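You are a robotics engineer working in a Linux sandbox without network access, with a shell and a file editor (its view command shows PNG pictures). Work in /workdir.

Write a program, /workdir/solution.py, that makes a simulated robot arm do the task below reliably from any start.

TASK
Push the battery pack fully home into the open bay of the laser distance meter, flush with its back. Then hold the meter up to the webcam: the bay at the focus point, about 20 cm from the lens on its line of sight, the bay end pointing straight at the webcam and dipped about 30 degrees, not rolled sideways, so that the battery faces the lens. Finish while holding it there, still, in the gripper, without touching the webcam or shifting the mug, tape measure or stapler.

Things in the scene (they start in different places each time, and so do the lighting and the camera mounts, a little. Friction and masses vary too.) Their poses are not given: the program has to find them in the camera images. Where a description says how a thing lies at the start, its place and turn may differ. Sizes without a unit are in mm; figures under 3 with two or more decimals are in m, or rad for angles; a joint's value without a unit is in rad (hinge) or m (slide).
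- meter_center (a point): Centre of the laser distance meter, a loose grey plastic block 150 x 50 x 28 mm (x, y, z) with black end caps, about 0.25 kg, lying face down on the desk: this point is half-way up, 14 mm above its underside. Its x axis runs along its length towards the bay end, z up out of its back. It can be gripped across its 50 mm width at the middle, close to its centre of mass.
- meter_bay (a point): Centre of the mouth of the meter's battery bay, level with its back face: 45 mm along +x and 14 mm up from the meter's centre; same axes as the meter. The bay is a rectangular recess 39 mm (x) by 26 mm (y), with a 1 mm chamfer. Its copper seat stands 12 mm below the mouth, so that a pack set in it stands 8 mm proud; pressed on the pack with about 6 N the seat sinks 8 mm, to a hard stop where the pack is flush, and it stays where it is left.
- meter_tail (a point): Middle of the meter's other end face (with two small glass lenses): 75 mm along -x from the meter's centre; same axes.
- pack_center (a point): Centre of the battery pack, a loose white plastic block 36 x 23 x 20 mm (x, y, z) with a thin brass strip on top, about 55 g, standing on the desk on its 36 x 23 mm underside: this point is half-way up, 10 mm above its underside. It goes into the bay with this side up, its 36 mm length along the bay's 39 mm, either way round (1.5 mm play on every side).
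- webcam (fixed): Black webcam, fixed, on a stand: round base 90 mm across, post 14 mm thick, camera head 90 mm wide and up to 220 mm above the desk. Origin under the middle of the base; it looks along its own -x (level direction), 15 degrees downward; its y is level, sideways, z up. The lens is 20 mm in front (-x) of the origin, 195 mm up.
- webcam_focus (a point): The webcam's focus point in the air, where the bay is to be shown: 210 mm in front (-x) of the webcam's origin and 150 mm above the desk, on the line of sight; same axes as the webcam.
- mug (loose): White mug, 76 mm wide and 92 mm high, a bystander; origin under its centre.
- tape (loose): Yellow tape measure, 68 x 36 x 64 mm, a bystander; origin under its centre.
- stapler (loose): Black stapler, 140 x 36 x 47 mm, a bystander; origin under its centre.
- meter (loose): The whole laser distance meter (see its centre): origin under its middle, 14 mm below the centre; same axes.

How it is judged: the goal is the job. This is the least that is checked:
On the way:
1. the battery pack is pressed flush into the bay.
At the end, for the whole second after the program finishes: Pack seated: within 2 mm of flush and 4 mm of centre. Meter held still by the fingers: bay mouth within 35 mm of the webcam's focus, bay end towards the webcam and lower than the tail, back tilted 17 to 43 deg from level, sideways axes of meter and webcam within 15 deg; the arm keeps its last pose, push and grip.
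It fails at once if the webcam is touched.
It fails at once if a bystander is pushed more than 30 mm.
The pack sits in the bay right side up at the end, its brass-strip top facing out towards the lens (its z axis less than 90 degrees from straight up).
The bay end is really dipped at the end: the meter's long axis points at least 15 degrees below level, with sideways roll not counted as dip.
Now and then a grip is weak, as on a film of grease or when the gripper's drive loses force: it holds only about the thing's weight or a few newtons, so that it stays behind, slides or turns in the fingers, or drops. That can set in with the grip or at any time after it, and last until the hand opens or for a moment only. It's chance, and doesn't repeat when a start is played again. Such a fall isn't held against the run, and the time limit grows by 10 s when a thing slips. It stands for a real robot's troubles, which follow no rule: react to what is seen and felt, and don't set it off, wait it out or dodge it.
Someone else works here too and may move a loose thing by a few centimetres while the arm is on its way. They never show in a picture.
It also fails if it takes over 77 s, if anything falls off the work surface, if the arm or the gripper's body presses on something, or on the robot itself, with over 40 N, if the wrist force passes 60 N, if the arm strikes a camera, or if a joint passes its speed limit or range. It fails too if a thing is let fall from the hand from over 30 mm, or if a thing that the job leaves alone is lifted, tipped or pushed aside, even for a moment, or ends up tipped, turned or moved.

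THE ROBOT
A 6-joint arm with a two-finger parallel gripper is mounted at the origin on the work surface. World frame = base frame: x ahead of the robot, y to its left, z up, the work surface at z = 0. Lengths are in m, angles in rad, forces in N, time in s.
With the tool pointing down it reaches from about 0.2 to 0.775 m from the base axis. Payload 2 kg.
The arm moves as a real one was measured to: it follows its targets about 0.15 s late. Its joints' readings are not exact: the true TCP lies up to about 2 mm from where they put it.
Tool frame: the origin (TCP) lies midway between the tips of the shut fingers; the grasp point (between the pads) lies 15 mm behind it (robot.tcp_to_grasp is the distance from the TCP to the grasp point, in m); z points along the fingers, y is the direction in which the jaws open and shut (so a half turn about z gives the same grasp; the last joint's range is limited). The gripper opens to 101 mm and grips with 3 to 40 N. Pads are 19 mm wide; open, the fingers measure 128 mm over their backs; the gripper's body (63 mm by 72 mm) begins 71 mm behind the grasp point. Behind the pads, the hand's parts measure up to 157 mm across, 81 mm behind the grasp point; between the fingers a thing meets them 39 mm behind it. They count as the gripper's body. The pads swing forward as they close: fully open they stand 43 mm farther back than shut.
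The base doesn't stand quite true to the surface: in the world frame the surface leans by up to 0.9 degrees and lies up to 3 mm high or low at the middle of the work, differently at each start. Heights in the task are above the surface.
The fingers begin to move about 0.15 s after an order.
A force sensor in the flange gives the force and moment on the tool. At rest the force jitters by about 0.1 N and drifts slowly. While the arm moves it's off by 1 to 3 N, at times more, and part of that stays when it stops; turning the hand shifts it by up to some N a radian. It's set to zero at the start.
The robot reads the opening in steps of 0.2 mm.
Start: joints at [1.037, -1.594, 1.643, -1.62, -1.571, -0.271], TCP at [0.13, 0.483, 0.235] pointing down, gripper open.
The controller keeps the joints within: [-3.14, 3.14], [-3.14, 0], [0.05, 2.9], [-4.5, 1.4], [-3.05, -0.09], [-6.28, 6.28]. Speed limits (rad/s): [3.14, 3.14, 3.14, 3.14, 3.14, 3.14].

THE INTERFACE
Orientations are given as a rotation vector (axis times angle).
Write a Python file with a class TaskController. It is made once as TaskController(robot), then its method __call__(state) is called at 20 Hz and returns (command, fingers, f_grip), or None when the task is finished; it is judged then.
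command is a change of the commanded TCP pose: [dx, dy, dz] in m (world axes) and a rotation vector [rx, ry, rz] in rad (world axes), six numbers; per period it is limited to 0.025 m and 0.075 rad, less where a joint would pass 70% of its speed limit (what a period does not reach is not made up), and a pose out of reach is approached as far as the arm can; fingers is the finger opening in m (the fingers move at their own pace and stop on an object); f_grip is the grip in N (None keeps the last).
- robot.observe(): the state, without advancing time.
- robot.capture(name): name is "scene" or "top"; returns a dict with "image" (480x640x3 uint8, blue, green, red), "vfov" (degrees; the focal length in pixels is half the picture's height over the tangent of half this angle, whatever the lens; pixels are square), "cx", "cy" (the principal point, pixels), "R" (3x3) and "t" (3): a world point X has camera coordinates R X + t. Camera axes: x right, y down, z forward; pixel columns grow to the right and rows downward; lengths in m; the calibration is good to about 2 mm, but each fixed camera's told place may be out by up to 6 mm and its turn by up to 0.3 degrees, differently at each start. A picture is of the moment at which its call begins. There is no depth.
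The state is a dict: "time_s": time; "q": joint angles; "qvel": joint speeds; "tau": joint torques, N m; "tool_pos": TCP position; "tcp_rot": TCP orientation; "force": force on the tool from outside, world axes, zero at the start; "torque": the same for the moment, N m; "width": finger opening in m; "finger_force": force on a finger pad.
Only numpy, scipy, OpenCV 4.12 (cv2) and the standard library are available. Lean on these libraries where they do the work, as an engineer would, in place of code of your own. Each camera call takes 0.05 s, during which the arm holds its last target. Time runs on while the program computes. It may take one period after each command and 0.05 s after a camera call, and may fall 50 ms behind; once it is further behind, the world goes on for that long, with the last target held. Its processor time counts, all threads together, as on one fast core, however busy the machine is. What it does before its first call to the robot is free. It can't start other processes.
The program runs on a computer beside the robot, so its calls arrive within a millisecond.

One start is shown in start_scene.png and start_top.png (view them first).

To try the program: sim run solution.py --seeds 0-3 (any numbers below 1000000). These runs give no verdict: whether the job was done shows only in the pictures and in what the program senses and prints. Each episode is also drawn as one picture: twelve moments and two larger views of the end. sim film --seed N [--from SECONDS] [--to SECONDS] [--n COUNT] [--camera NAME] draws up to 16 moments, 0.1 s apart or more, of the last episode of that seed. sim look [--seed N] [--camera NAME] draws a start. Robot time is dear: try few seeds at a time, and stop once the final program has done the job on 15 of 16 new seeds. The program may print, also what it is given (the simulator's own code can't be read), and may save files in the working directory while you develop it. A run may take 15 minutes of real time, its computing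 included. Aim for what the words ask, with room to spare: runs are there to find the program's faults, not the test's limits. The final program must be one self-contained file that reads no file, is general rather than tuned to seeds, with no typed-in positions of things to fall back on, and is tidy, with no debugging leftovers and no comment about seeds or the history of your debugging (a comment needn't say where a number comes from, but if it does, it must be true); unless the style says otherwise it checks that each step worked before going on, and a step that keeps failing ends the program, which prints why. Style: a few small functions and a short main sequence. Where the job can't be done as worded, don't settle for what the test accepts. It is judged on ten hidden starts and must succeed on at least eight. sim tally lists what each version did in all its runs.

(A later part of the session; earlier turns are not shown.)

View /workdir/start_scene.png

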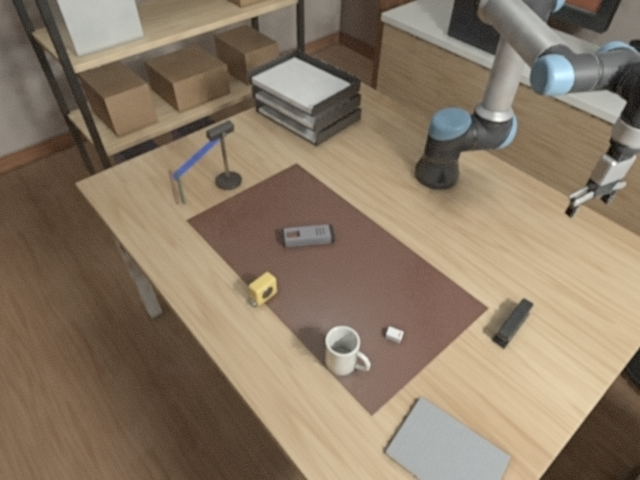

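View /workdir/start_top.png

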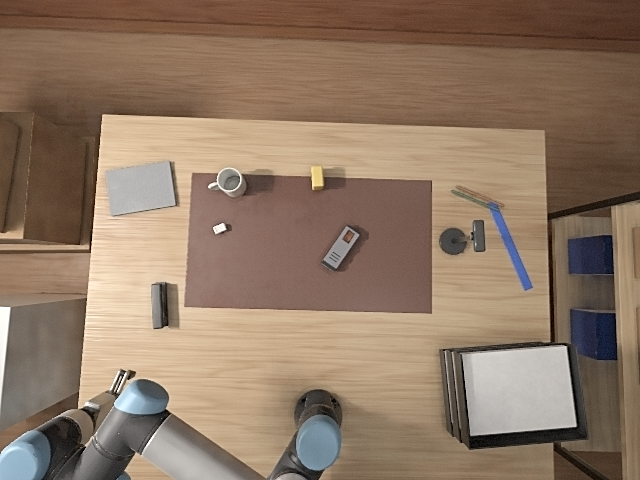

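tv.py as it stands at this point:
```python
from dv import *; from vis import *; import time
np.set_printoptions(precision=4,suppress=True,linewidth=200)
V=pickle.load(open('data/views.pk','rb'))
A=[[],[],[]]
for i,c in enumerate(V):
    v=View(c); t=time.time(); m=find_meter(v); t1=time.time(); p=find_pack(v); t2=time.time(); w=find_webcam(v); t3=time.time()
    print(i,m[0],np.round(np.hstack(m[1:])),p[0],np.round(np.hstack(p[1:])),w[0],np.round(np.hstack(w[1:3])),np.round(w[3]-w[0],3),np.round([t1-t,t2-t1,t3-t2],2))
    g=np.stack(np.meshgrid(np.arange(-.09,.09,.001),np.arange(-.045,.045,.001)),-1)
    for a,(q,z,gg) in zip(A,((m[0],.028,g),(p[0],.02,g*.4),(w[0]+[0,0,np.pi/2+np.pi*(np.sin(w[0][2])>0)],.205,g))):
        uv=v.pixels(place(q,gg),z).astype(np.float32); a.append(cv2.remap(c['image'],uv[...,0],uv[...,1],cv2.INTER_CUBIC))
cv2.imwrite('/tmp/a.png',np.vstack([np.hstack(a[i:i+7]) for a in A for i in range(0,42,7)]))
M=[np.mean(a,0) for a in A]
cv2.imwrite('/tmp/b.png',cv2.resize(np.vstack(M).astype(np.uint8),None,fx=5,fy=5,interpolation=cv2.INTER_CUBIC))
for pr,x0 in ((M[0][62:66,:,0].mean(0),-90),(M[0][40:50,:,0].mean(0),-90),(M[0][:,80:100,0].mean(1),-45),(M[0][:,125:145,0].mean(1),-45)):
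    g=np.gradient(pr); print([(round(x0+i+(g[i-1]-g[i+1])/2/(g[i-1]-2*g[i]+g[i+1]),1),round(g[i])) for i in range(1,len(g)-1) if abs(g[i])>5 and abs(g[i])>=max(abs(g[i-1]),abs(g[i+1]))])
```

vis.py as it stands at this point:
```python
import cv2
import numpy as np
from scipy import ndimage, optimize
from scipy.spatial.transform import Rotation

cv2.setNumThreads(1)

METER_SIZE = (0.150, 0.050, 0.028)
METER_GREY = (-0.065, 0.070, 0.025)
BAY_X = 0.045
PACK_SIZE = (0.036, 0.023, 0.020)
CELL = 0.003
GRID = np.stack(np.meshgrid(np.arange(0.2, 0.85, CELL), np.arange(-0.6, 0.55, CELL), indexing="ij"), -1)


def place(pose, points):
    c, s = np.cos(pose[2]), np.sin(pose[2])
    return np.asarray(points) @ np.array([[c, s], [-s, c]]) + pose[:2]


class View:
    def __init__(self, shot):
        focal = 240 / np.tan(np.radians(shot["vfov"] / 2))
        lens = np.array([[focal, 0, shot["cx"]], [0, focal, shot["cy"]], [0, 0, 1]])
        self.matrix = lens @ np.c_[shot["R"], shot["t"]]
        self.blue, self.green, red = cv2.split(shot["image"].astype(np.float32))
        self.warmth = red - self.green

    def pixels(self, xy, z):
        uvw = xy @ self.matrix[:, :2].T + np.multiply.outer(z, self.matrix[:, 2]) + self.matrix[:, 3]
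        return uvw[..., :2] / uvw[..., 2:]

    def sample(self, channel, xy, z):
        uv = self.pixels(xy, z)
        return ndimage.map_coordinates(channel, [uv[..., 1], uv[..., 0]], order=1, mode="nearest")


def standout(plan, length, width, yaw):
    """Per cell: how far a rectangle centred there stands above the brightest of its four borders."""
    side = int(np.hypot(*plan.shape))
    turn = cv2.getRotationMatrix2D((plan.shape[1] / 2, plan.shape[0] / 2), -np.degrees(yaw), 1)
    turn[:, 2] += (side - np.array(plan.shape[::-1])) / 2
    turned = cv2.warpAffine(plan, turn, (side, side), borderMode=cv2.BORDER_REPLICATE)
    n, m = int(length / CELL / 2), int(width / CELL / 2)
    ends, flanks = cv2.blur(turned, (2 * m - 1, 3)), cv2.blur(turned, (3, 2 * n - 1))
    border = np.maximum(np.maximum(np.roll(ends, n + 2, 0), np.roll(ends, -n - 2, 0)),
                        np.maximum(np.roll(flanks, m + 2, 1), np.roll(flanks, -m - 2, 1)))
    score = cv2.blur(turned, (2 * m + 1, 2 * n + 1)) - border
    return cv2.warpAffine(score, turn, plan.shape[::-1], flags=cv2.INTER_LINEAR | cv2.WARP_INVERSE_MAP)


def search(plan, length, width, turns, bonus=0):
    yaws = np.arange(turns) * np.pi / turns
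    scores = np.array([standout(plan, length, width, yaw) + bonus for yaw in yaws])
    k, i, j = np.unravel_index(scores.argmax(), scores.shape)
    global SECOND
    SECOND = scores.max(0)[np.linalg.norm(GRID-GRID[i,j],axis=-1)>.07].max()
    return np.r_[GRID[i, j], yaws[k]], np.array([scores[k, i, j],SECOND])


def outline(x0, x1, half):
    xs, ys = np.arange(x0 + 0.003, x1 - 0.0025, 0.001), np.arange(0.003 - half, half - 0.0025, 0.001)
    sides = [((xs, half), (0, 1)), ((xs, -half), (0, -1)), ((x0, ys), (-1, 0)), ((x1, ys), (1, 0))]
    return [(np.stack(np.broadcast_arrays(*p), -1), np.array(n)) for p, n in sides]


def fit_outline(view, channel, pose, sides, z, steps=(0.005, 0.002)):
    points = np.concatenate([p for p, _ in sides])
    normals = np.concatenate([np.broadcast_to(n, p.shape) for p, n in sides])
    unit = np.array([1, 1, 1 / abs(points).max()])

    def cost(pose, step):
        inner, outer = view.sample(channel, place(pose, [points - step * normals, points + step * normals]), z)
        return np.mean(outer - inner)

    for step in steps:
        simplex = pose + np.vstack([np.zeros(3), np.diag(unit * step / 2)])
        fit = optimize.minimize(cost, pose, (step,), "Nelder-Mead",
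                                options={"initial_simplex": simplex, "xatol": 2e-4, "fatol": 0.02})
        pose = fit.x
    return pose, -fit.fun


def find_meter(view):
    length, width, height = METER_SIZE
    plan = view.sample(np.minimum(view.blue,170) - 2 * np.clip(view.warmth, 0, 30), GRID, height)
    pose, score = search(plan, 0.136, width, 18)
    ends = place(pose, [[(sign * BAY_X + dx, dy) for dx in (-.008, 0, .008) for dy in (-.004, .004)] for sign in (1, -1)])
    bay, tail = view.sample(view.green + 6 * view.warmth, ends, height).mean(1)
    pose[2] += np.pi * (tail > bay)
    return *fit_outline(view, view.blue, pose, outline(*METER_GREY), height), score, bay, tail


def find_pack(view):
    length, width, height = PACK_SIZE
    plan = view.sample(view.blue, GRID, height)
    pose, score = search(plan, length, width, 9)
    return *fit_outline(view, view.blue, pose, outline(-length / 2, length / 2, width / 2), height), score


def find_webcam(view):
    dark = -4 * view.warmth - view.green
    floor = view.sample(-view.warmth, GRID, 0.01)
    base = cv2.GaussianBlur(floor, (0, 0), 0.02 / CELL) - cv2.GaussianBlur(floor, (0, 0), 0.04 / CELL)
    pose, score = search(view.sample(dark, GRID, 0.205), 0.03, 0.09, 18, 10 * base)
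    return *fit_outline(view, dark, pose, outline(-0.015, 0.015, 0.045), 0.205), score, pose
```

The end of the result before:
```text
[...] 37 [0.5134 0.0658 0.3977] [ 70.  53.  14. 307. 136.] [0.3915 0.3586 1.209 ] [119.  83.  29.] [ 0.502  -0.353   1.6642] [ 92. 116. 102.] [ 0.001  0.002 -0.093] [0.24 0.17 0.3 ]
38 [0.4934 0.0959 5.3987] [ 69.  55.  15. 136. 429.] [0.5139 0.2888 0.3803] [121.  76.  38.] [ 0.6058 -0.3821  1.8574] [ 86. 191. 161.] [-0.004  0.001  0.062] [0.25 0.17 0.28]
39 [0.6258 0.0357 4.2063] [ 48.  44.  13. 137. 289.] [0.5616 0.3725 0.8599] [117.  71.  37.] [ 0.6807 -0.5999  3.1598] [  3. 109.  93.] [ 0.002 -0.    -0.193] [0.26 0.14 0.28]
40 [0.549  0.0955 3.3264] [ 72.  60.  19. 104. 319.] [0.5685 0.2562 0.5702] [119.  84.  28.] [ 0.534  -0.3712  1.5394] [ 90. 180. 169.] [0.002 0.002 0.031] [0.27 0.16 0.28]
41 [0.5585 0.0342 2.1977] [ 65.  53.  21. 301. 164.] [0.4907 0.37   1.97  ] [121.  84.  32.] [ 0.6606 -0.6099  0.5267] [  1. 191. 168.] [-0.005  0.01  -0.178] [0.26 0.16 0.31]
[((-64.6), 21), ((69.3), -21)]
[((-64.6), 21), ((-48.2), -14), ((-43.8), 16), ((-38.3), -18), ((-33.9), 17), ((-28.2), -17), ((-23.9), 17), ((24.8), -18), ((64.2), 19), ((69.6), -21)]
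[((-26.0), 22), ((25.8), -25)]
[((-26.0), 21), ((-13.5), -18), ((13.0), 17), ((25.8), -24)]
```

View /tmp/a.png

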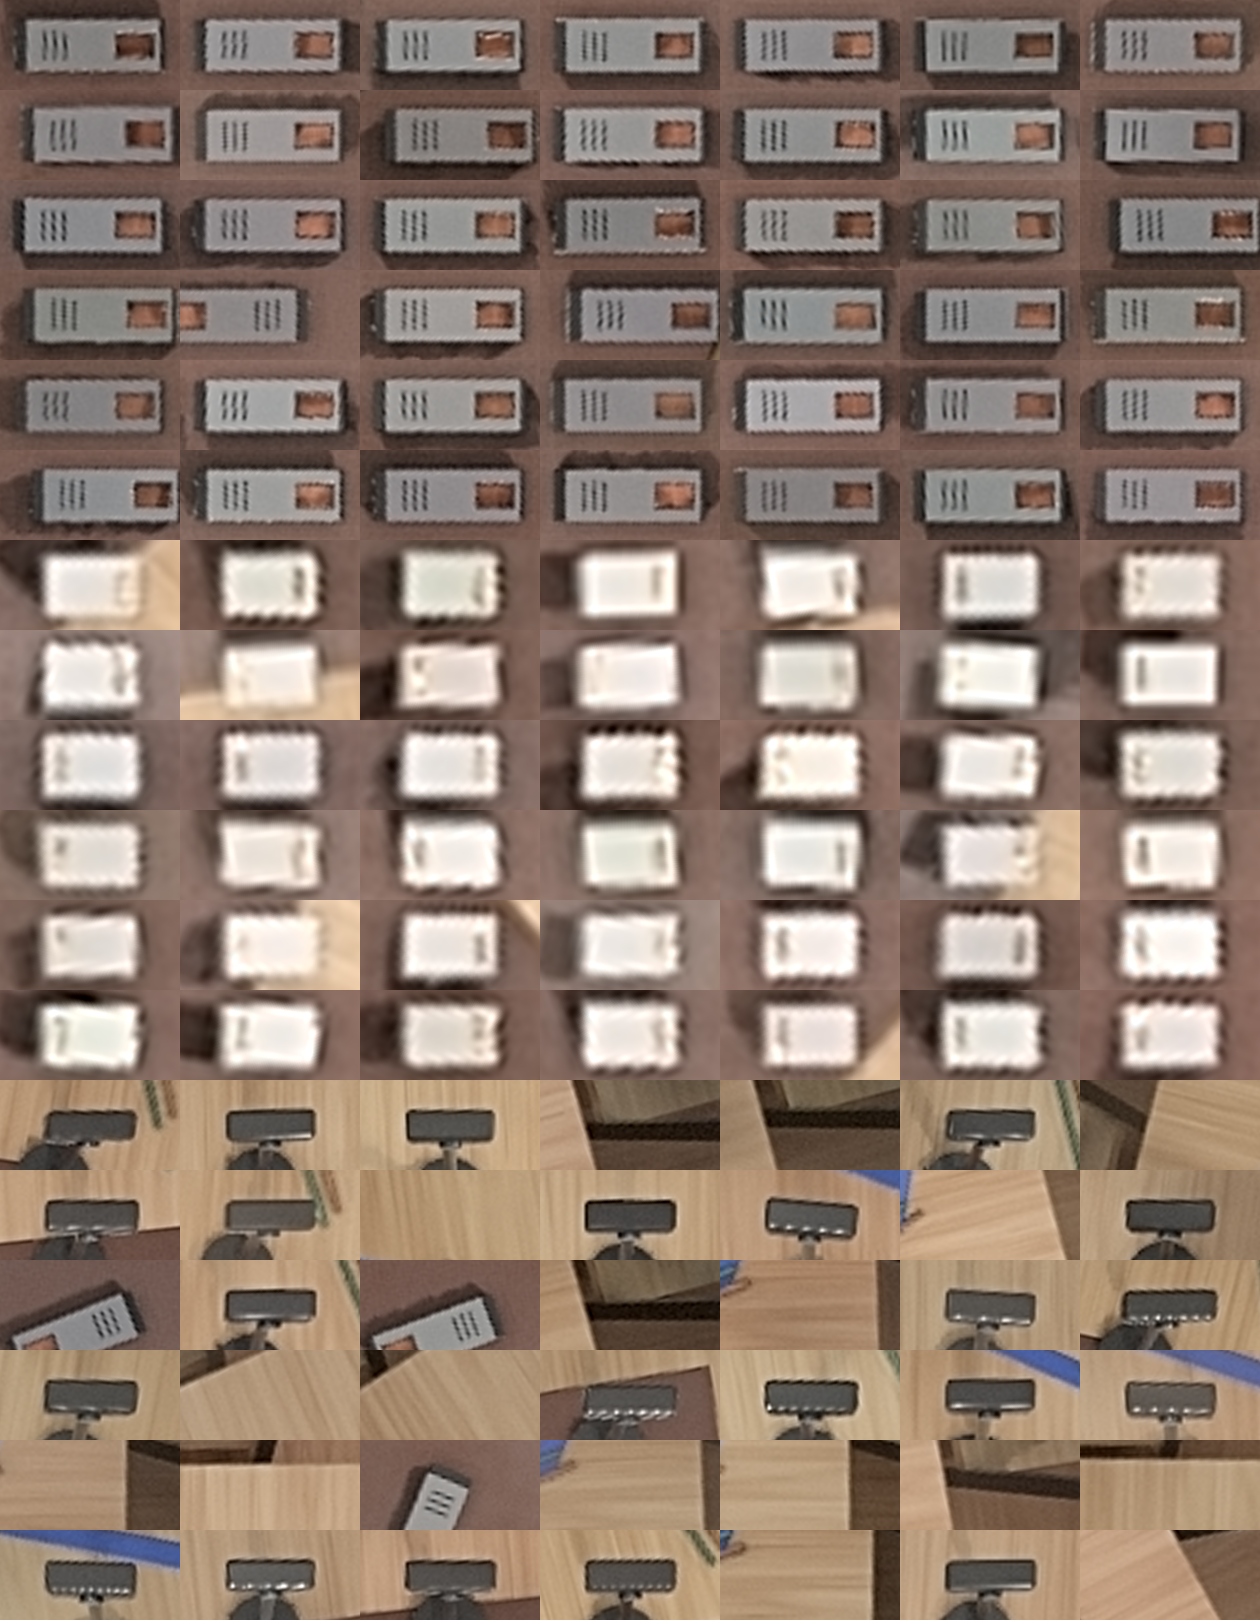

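```bash
cd /workdir; python3 - <<'E'
s=open('vis.py').read()
s=s.replace("        self.warmth = red - self.green\n","""        self.warmth = red - self.green
        self.tint = np.clip(self.warmth / cv2.GaussianBlur(red + self.green + 1, (0, 0), 1.5), 0, 0.15)
""")
a=s.index('def outline'); 
s=s[:a]+'''def outline(length, width, x=0.0):
    """Points along the four sides of a rectangle, and their outward normals."""
    along = np.linspace(-1, 1, 60)[:, None] * (np.array([length, width]) / 2 - 0.003)
    normals = np.array([(1, 0), (-1, 0), (0, 1), (0, -1)])[:, None]
    points = normals * (length / 2, width / 2) + along * (normals == 0) + (x, 0)
    return points, np.broadcast_to(normals, points.shape)


def fit_outline(view, channel, guesses, shape, z, steps=(0.004, 0.002)):
    points, normals = shape

    def cost(pose, step):
        inner, outer = view.sample(channel, place(pose, [points - step * normals, points + step * normals]), z)
        return np.mean(outer - inner)

    pose = min(guesses, key=lambda guess: cost(guess, steps[0]))
    for step in steps:
        simplex = pose + np.vstack([np.zeros(3), np.diag([1, 1, 1 / abs(points).max()]) * step / 2])
        fit = optimize.minimize(cost, pose, (step,), "Nelder-Mead",
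                                options={"initial_simplex": simplex, "xatol": 5e-4, "fatol": 0.02})
        pose = fit.x
    return pose, -fit.fun


def shifted(pose, x, y=0.0, yaw=0.0):
    return np.r_[place(pose, (x, y)), pose[2] + yaw]


def find_meter(view):
    length, width, height = METER_SIZE
    plan = view.sample(np.minimum(view.blue, 170) - 2 * np.clip(view.warmth, 0, 30), GRID, height)
    pose, score = search(plan, 0.135, width, 18)
    guesses = [shifted(pose, x, 0, yaw) for x in np.arange(-0.051, 0.052, 0.003) for yaw in (-0.07, 0, 0.07)]
    pose, _ = fit_outline(view, view.blue, guesses, outline(0.135, width), height, (0.004,))
    ends = place(pose, [[(sign * BAY_X + dx, dy) for dx in (-.01, 0, .008) for dy in (-.004, .004)] for sign in (1, -1)])
    bay, tail = view.sample(view.green + 6 * view.warmth, ends, height).mean(1)
    pose[2] += np.pi * (tail > bay)
    pose = shifted(pose, -0.0025)
    a = fit_outline(view, view.blue, [pose], outline(0.135, width, 0.0025), height, (0.002,))
    p, n = outline(0.039, 0.026, BAY_X)
    b = fit_outline(view, view.blue, [pose], (p, -n), height, (0.002,))
    print('   bay-outline', np.round(1e3*place((0,0,-a[0][2]), place(b[0],(BAY_X,0))-place(a[0],(BAY_X,0))),1),end=' ')
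    return *a, score, bay, tail


def find_pack(view):
    length, width, height = PACK_SIZE
    pose, score = search(view.sample(view.blue, GRID, height), length, width, 9)
    return *fit_outline(view, view.blue, [pose], outline(length, width), height), score


def find_webcam(view):
    black = -1000 * view.tint - view.blue
    radius = np.hypot(*np.mgrid[-20:21, -20:21]) * CELL
    disc, ring = radius < 0.043, (radius > 0.047) & (radius < 0.06)
    base = cv2.filter2D(view.sample(black, GRID, 0.01), -1, disc / disc.sum() - ring / ring.sum())
    pose, score = search(view.sample(black, GRID, 0.205), 0.03, 0.09, 12, base)
    guesses = [shifted(pose, x, y, yaw) for x in (-0.005, 0, 0.005) for y in (-0.005, 0, 0.005) for yaw in np.arange(-.4,.41,.1)]
    return *fit_outline(view, black, guesses, outline(0.03, 0.09), 0.205), score, pose
'''
open('vis.py','w').write(s)
E
python3 tv.py | sed 's/np.float64//g'
```

View /tmp/a.png

```text
   bay-outline [-0.3  1.2] 0 [0.5175 0.0264 0.1508] [ 68.  58.  19. 241. 122.] [0.4575 0.433  0.7956] [92. 53. 43.] [ 0.6174 -0.3426  1.4035] [ 68. 161.  66.] [-0.     0.004 -0.095] [0.37 0.15 0.26]
   bay-outline [-1.6 -0. ] 1 [0.5328 0.068  4.5208] [ 73.  61.  16. 157. 346.] [0.4321 0.2127 0.4608] [124.  81.  26.] [ 0.523  -0.3652  1.6019] [ 80. 158.  53.] [ 0.001  0.002 -0.031] [0.28 0.14 0.24]
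   bay-outline [-0.4 -1.5] 2 [0.5934 0.1113 1.7298] [ 73.  65.  22. 309. 128.] [0.4876 0.2311 0.5043] [117.  75.  37.] [ 0.4441 -0.4102  1.5937] [ 95. 188.  63.] [-0.004  0.002 -0.023] [0.3  0.14 0.25]
   bay-outline [-1.1  0.4] 3 [ 0.5536 -0.0447  3.834 ] [ 66.  58.  18. 141. 333.] [0.5264 0.269  1.5883] [122.  77.  35.] [ 0.6534 -0.2502  1.3249] [ 41. 111.  63.] [-0.     0.001  0.246] [0.27 0.14 0.21]
   bay-outline [-2.  -0.3] 4 [0.5153 0.1284 4.2401] [ 71.  59.  16. 154. 355.] [0.5552 0.4152 0.2232] [117.  74.  31.] [ 0.6298 -0.3196  1.5467] [ 77. 111.  52.] [-0.004  0.005 -0.238] [0.25 0.13 0.23]
   bay-outline [-1.6 -0.3] 5 [ 0.5432 -0.0112  3.1571] [ 68.  59.  17. 130. 246.] [0.5069 0.1914 2.3707] [120.  79.  30.] [ 0.5755 -0.3914  1.4363] [ 75. 151.  58.] [-0.     0.001 -0.127] [0.27 0.15 0.29]
   bay-outline [-1.1  0.2] 6 [ 0.6161 -0.0746  5.9908] [ 59.  52.  23. 165. 289.] [0.5986 0.235  2.1114] [106.  69.  39.] [ 0.4885 -0.4084  1.4934] [53. 94. 50.] [0.002 0.    0.077] [0.29 0.15 0.31]
   bay-outline [ 0.4 -0.8] 7 [ 0.6769 -0.0508  4.6091] [ 53.  50.  20. 146. 295.] [0.4504 0.3474 2.7937] [105.  70.  40.] [ 0.631  -0.3506  1.6535] [ 55. 131.  58.] [0.004 0.003 0.179] [0.29 0.15 0.27]
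   bay-outline [-1.3  0.4] 8 [0.4639 0.0671 5.5513] [ 66.  59.  20. 177. 378.] [0.53   0.4306 0.1983] [80. 57. 26.] [ 0.6442 -0.3521  1.5455] [ 60. 107.  49.] [-0.     0.001  0.287] [0.28 0.19 0.27]
   bay-outline [ 0.3 -0.5] 9 [ 0.6284 -0.0009  2.0193] [ 60.  50.  17. 259. 144.] [0.608  0.2523 1.739 ] [117.  79.  29.] [ 0.5995 -0.3692  1.7225] [ 68. 143.  58.] [0.002 0.003 0.11 ] [0.32 0.15 0.26]
   bay-outline [-0.1 -0.8] 10 [0.6273 0.038  4.3936] [ 71.  60.  18. 161. 377.] [0.5706 0.3184 1.709 ] [104.  74.  33.] [ 0.5183 -0.3948  1.587 ] [101. 185.  75.] [ 0.003  0.002 -0.016] [0.28 0.15 0.28]
   bay-outline [ 0.1 -0.6] 11 [0.5897 0.09   3.7446] [ 71.  49.  17. 137. 381.] [0.5527 0.3058 0.0821] [98. 78. 40.] [ 0.4897 -0.4979  1.6974] [ 60. 179.  77.] [ 0.001  0.003 -0.127] [0.32 0.16 0.26]
   bay-outline [-0.7  1. ] 12 [0.5988 0.0025 0.1319] [ 76.  61.  18. 344. 119.] [0.6821 0.2053 1.4802] [120.  84.  26.] [ 0.4966 -0.3461  1.4031] [ 88. 118.  62.] [ 0.003  0.001 -0.094] [0.3  0.16 0.26]
   bay-outline [-2.6 -0.5] 13 [0.5172 0.0164 4.6748] [ 72.  61.  17. 154. 310.] [0.4381 0.2746 1.5857] [136.  78.  41.] [ 0.4395 -0.3976  1.4405] [ 81. 157.  68.] [0.004 0.002 0.13 ] [0.3  0.17 0.23]
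   bay-outline [ 0.1 -0.2] 14 [ 0.4675 -0.0462  3.461 ] [ 70.  49.  14. 134. 336.] [0.5477 0.2348 2.6408] [110.  75.  39.] [ 0.6396 -0.3096  1.5737] [ 50. 105.  64.] [-0.002  0.007  0.259] [0.29 0.14 0.28]
   bay-outline [-0.3 -0.2] 15 [0.495  0.0704 1.8343] [ 73.  46.  20. 405. 153.] [0.4655 0.3061 2.5628] [111.  69.  25.] [ 0.592  -0.3866  1.5703] [ 81. 175.  70.] [0.001 0.003 0.   ] [0.26 0.14 0.26]
   bay-outline [-0.2 -0.2] 16 [ 0.5314 -0.0219  3.7071] [ 75.  60.  18. 143. 360.] [0.4061 0.2134 2.2213] [119.  80.  38.] [ 0.5287 -0.3365  1.4887] [ 74. 116.  58.] [0.001 0.001 0.082] [0.27 0.14 0.25]
   bay-outline [-0.7 -0.6] 17 [ 0.5702 -0.0874  0.4047] [ 54.  46.  20. 294. 128.] [0.6312 0.2116 2.1043] [133.  81.  33.] [ 0.5028 -0.3356  1.7032] [ 81. 120.  54.] [ 0.003 -0.    -0.132] [0.29 0.14 0.26]
   bay-outline [-1.  -0.5] 18 [0.4562 0.1064 4.3709] [ 75.  60.  18. 162. 294.] [0.5232 0.3299 2.168 ] [122.  94.  38.] [ 0.6751 -0.2691  1.7547] [ 39. 106.  62.] [-0.001  0.008 -0.184] [0.28 0.14 0.26]
   bay-outline [ 0.5 -0.3] 19 [0.5662 0.073  1.7912] [ 56.  51.  18. 294. 127.] [0.5584 0.2465 1.4111] [123.  90.  35.] [ 0.548  -0.4353  1.5942] [ 61. 125.  46.] [ 0.     0.003 -0.023] [0.29 0.14 0.26]
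   bay-outline [ 0.5 -0.7] 20 [ 0.5533 -0.0141  2.7294] [ 63.  49.  19. 294. 131.] [0.6034 0.2856 0.5582] [108.  78.  50.] [ 0.6078 -0.369   1.3279] [ 44. 139.  62.] [ 0.     0.003 -0.019] [0.29 0.15 0.25]
   bay-outline [ 0.5 -1.3] 21 [ 0.629  -0.0106  2.2865] [ 53.  51.  17. 337. 124.] [0.4085 0.2827 0.9853] [95. 60. 32.] [ 0.5094 -0.4562  1.4139] [ 52. 149.  61.] [-0.     0.003 -0.105] [0.28 0.17 0.28]
   bay-outline [ 0.3 -0.5] 22 [0.51   0.0009 3.722 ] [ 58.  43.  14. 162. 395.] [0.5647 0.3965 0.1621] [103.  65.  21.] [ 0.6695 -0.346   1.4589] [34. 75. 47.] [0.001 0.001 0.112] [0.29 0.15 0.3 ]
   bay-outline [ 0.1 -0.5] 23 [0.4554 0.0825 2.1194] [ 79.  55.  19. 342. 159.] [0.3835 0.3444 0.3023] [115.  83.  35.] [ 0.4401 -0.2958  1.5033] [37. 76. 61.] [ 0.003  0.005 -0.194] [0.31 0.15 0.29]
   bay-outline [-0.8  0.2] 24 [ 0.7093 -0.0218  5.8973] [ 67.  51.  21. 155. 262.] [0.4823 0.3004 0.1139] [111.  77.  40.] [ 0.669  -0.3098  1.7686] [ 43. 108.  52.] [0.002 0.004 0.064] [0.29 0.14 0.26]
   bay-outline [0.4 0.5] 25 [ 0.6221 -0.0874  0.2082] [ 61.  53.  24. 350. 127.] [0.4621 0.1896 0.0924] [114.  83.  39.] [ 0.5978 -0.4307  1.7666] [ 58. 151.  62.] [-0.002  0.002  0.066] [0.29 0.16 0.27]
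   bay-outline [-0.1  0.1] 26 [ 0.5314 -0.1414  2.4735] [ 70.  55.  22. 341. 125.] [0.4237 0.4178 1.1909] [88. 50. 29.] [ 0.5576 -0.4571  1.5766] [ 75. 179.  55.] [ 0.002  0.001 -0.006] [0.3  0.15 0.26]
   bay-outline [-0.4 -0.7] 27 [ 0.6112 -0.0005  0.6273] [ 56.  45.  19. 267. 138.] [0.4602 0.3404 0.1333] [110.  68.  38.] [ 0.4866 -0.4963  1.6706] [ 59. 118.  60.] [-0.002  0.004 -0.1  ] [0.29 0.15 0.26]
   bay-outline [-0.4  0.1] 28 [ 0.6178 -0.056   1.3163] [ 54.  44.  18. 302. 129.] [0.5679 0.2661 1.7696] [112.  70.  31.] [ 0.6024 -0.4105  1.6678] [ 59. 111.  55.] [0.003 0.003 0.165] [0.28 0.16 0.26]
   bay-outline [-1.2 -0.5] 29 [0.6481 0.03   2.9663] [ 79.  70.  19. 349. 151.] [0.5776 0.4273 1.1187] [91. 55. 36.] [ 0.669  -0.2688  1.457 ] [ 33. 109.  58.] [0.002 0.002 0.114] [0.31 0.17 0.3 ]
   bay-outline [-0.6 -0.3] 30 [0.4901 0.0642 3.3869] [ 78.  55.  15. 168. 336.] [0.4522 0.3744 2.3317] [122.  85.  29.] [ 0.5925 -0.3416  1.4123] [ 49. 112.  63.] [ 0.004  0.003 -0.103] [0.32 0.16 0.28]
   bay-outline [-0.4  0.6] 31 [0.6662 0.0072 5.683 ] [ 62.  45.  13. 162. 306.] [0.5443 0.3746 1.3726] [103.  69.  24.] [ 0.5112 -0.33    1.7112] [63. 77. 49.] [0.001 0.003 0.121] [0.29 0.16 0.29]
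   bay-outline [-1.2  0. ] 32 [0.5446 0.008  5.8758] [ 88.  71.  28. 175. 353.] [0.5574 0.2453 0.5784] [119.  78.  37.] [ 0.63   -0.3083  1.3956] [ 65. 124.  55.] [-0.001  0.002 -0.087] [0.3  0.15 0.22]
   bay-outline [0.1 0.4] 33 [ 0.5629 -0.0717  0.1188] [ 65.  53.  19. 309. 149.] [0.3947 0.3406 2.2296] [109.  76.  31.] [ 0.5179 -0.3138  1.4223] [75. 92. 48.] [ 0.003  0.002 -0.113] [0.26 0.14 0.24]
   bay-outline [-0.4 -0.2] 34 [0.5507 0.0315 2.6436] [ 69.  54.  25. 394. 146.] [0.586  0.3897 0.5057] [125.  82.  40.] [ 0.6749 -0.3031  1.5064] [ 67. 103.  52.] [0.002 0.003 0.064] [0.28 0.15 0.27]
   bay-outline [ 0.3 -0.6] 35 [0.5892 0.0803 2.2036] [ 68.  53.  19. 267. 119.] [0.5048 0.276  1.3858] [126.  83.  43.] [ 0.5091 -0.5357  1.8114] [ 61. 137.  64.] [-0.     0.005  0.021] [0.3  0.16 0.27]
   bay-outline [-0.7  0.6] 36 [0.5107 0.0249 0.5767] [ 75.  63.  18. 373. 139.] [0.6349 0.256  1.4421] [118.  83.  39.] [ 0.5203 -0.3451  1.7094] [ 71. 124.  65.] [-0.002  0.     0.123] [0.29 0.15 0.26]
   bay-outline [-0.3  0.7] 37 [0.5135 0.0657 0.3978] [ 71.  53.  14. 301. 144.] [0.3914 0.3586 1.2124] [119.  83.  29.] [ 0.502  -0.3529  1.6664] [ 81. 106.  65.] [ 0.001  0.002 -0.096] [0.3  0.15 0.26]
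   bay-outline [-0.5  0.6] 38 [0.4935 0.096  5.3986] [ 74.  55.  15. 160. 420.] [0.5139 0.2888 0.3826] [122.  76.  38.] [ 0.6059 -0.3819  1.8574] [ 76. 166.  63.] [-0.004  0.001 -0.025] [0.29 0.15 0.27]
   bay-outline [-2.3  0.1] 39 [0.6258 0.0356 4.2042] [ 47.  44.  13. 153. 286.] [0.5616 0.3725 0.8594] [116.  71.  37.] [ 0.5039 -0.3469  1.6961] [78. 93. 41.] [-0.001 -0.001  0.137] [0.3  0.17 0.3 ]
   bay-outline [-0.5 -0.3] 40 [0.549  0.0954 3.3259] [ 77.  60.  19. 127. 317.] [0.5685 0.2562 0.5649] [119.  84.  28.] [ 0.534  -0.3712  1.5393] [ 83. 162.  60.] [0.002 0.002 0.031] [0.31 0.16 0.3 ]
   bay-outline [-0.3 -0.9] 41 [0.5585 0.0342 2.197 ] [ 65.  53.  21. 297. 168.] [0.4907 0.37   1.9764] [120.  84.  32.] [ 0.5282 -0.3637  1.4405] [ 75. 130.  47.] [ 0.002  0.004 -0.132] [0.31 0.16 0.29]
[((-64.7), 25), ((69.5), -24)]
[((-64.8), 23), ((-48.4), -17), ((-43.9), 18), ((-38.3), -20), ((-33.9), 19), ((-28.2), -20), ((-23.8), 19), ((24.9), -21), ((64.3), 22), ((69.7), -25)]
[((-26.0), 22), ((25.8), -25)]
[((-26.0), 21), ((-13.5), -19), ((13.1), 18), ((25.9), -25)]
```

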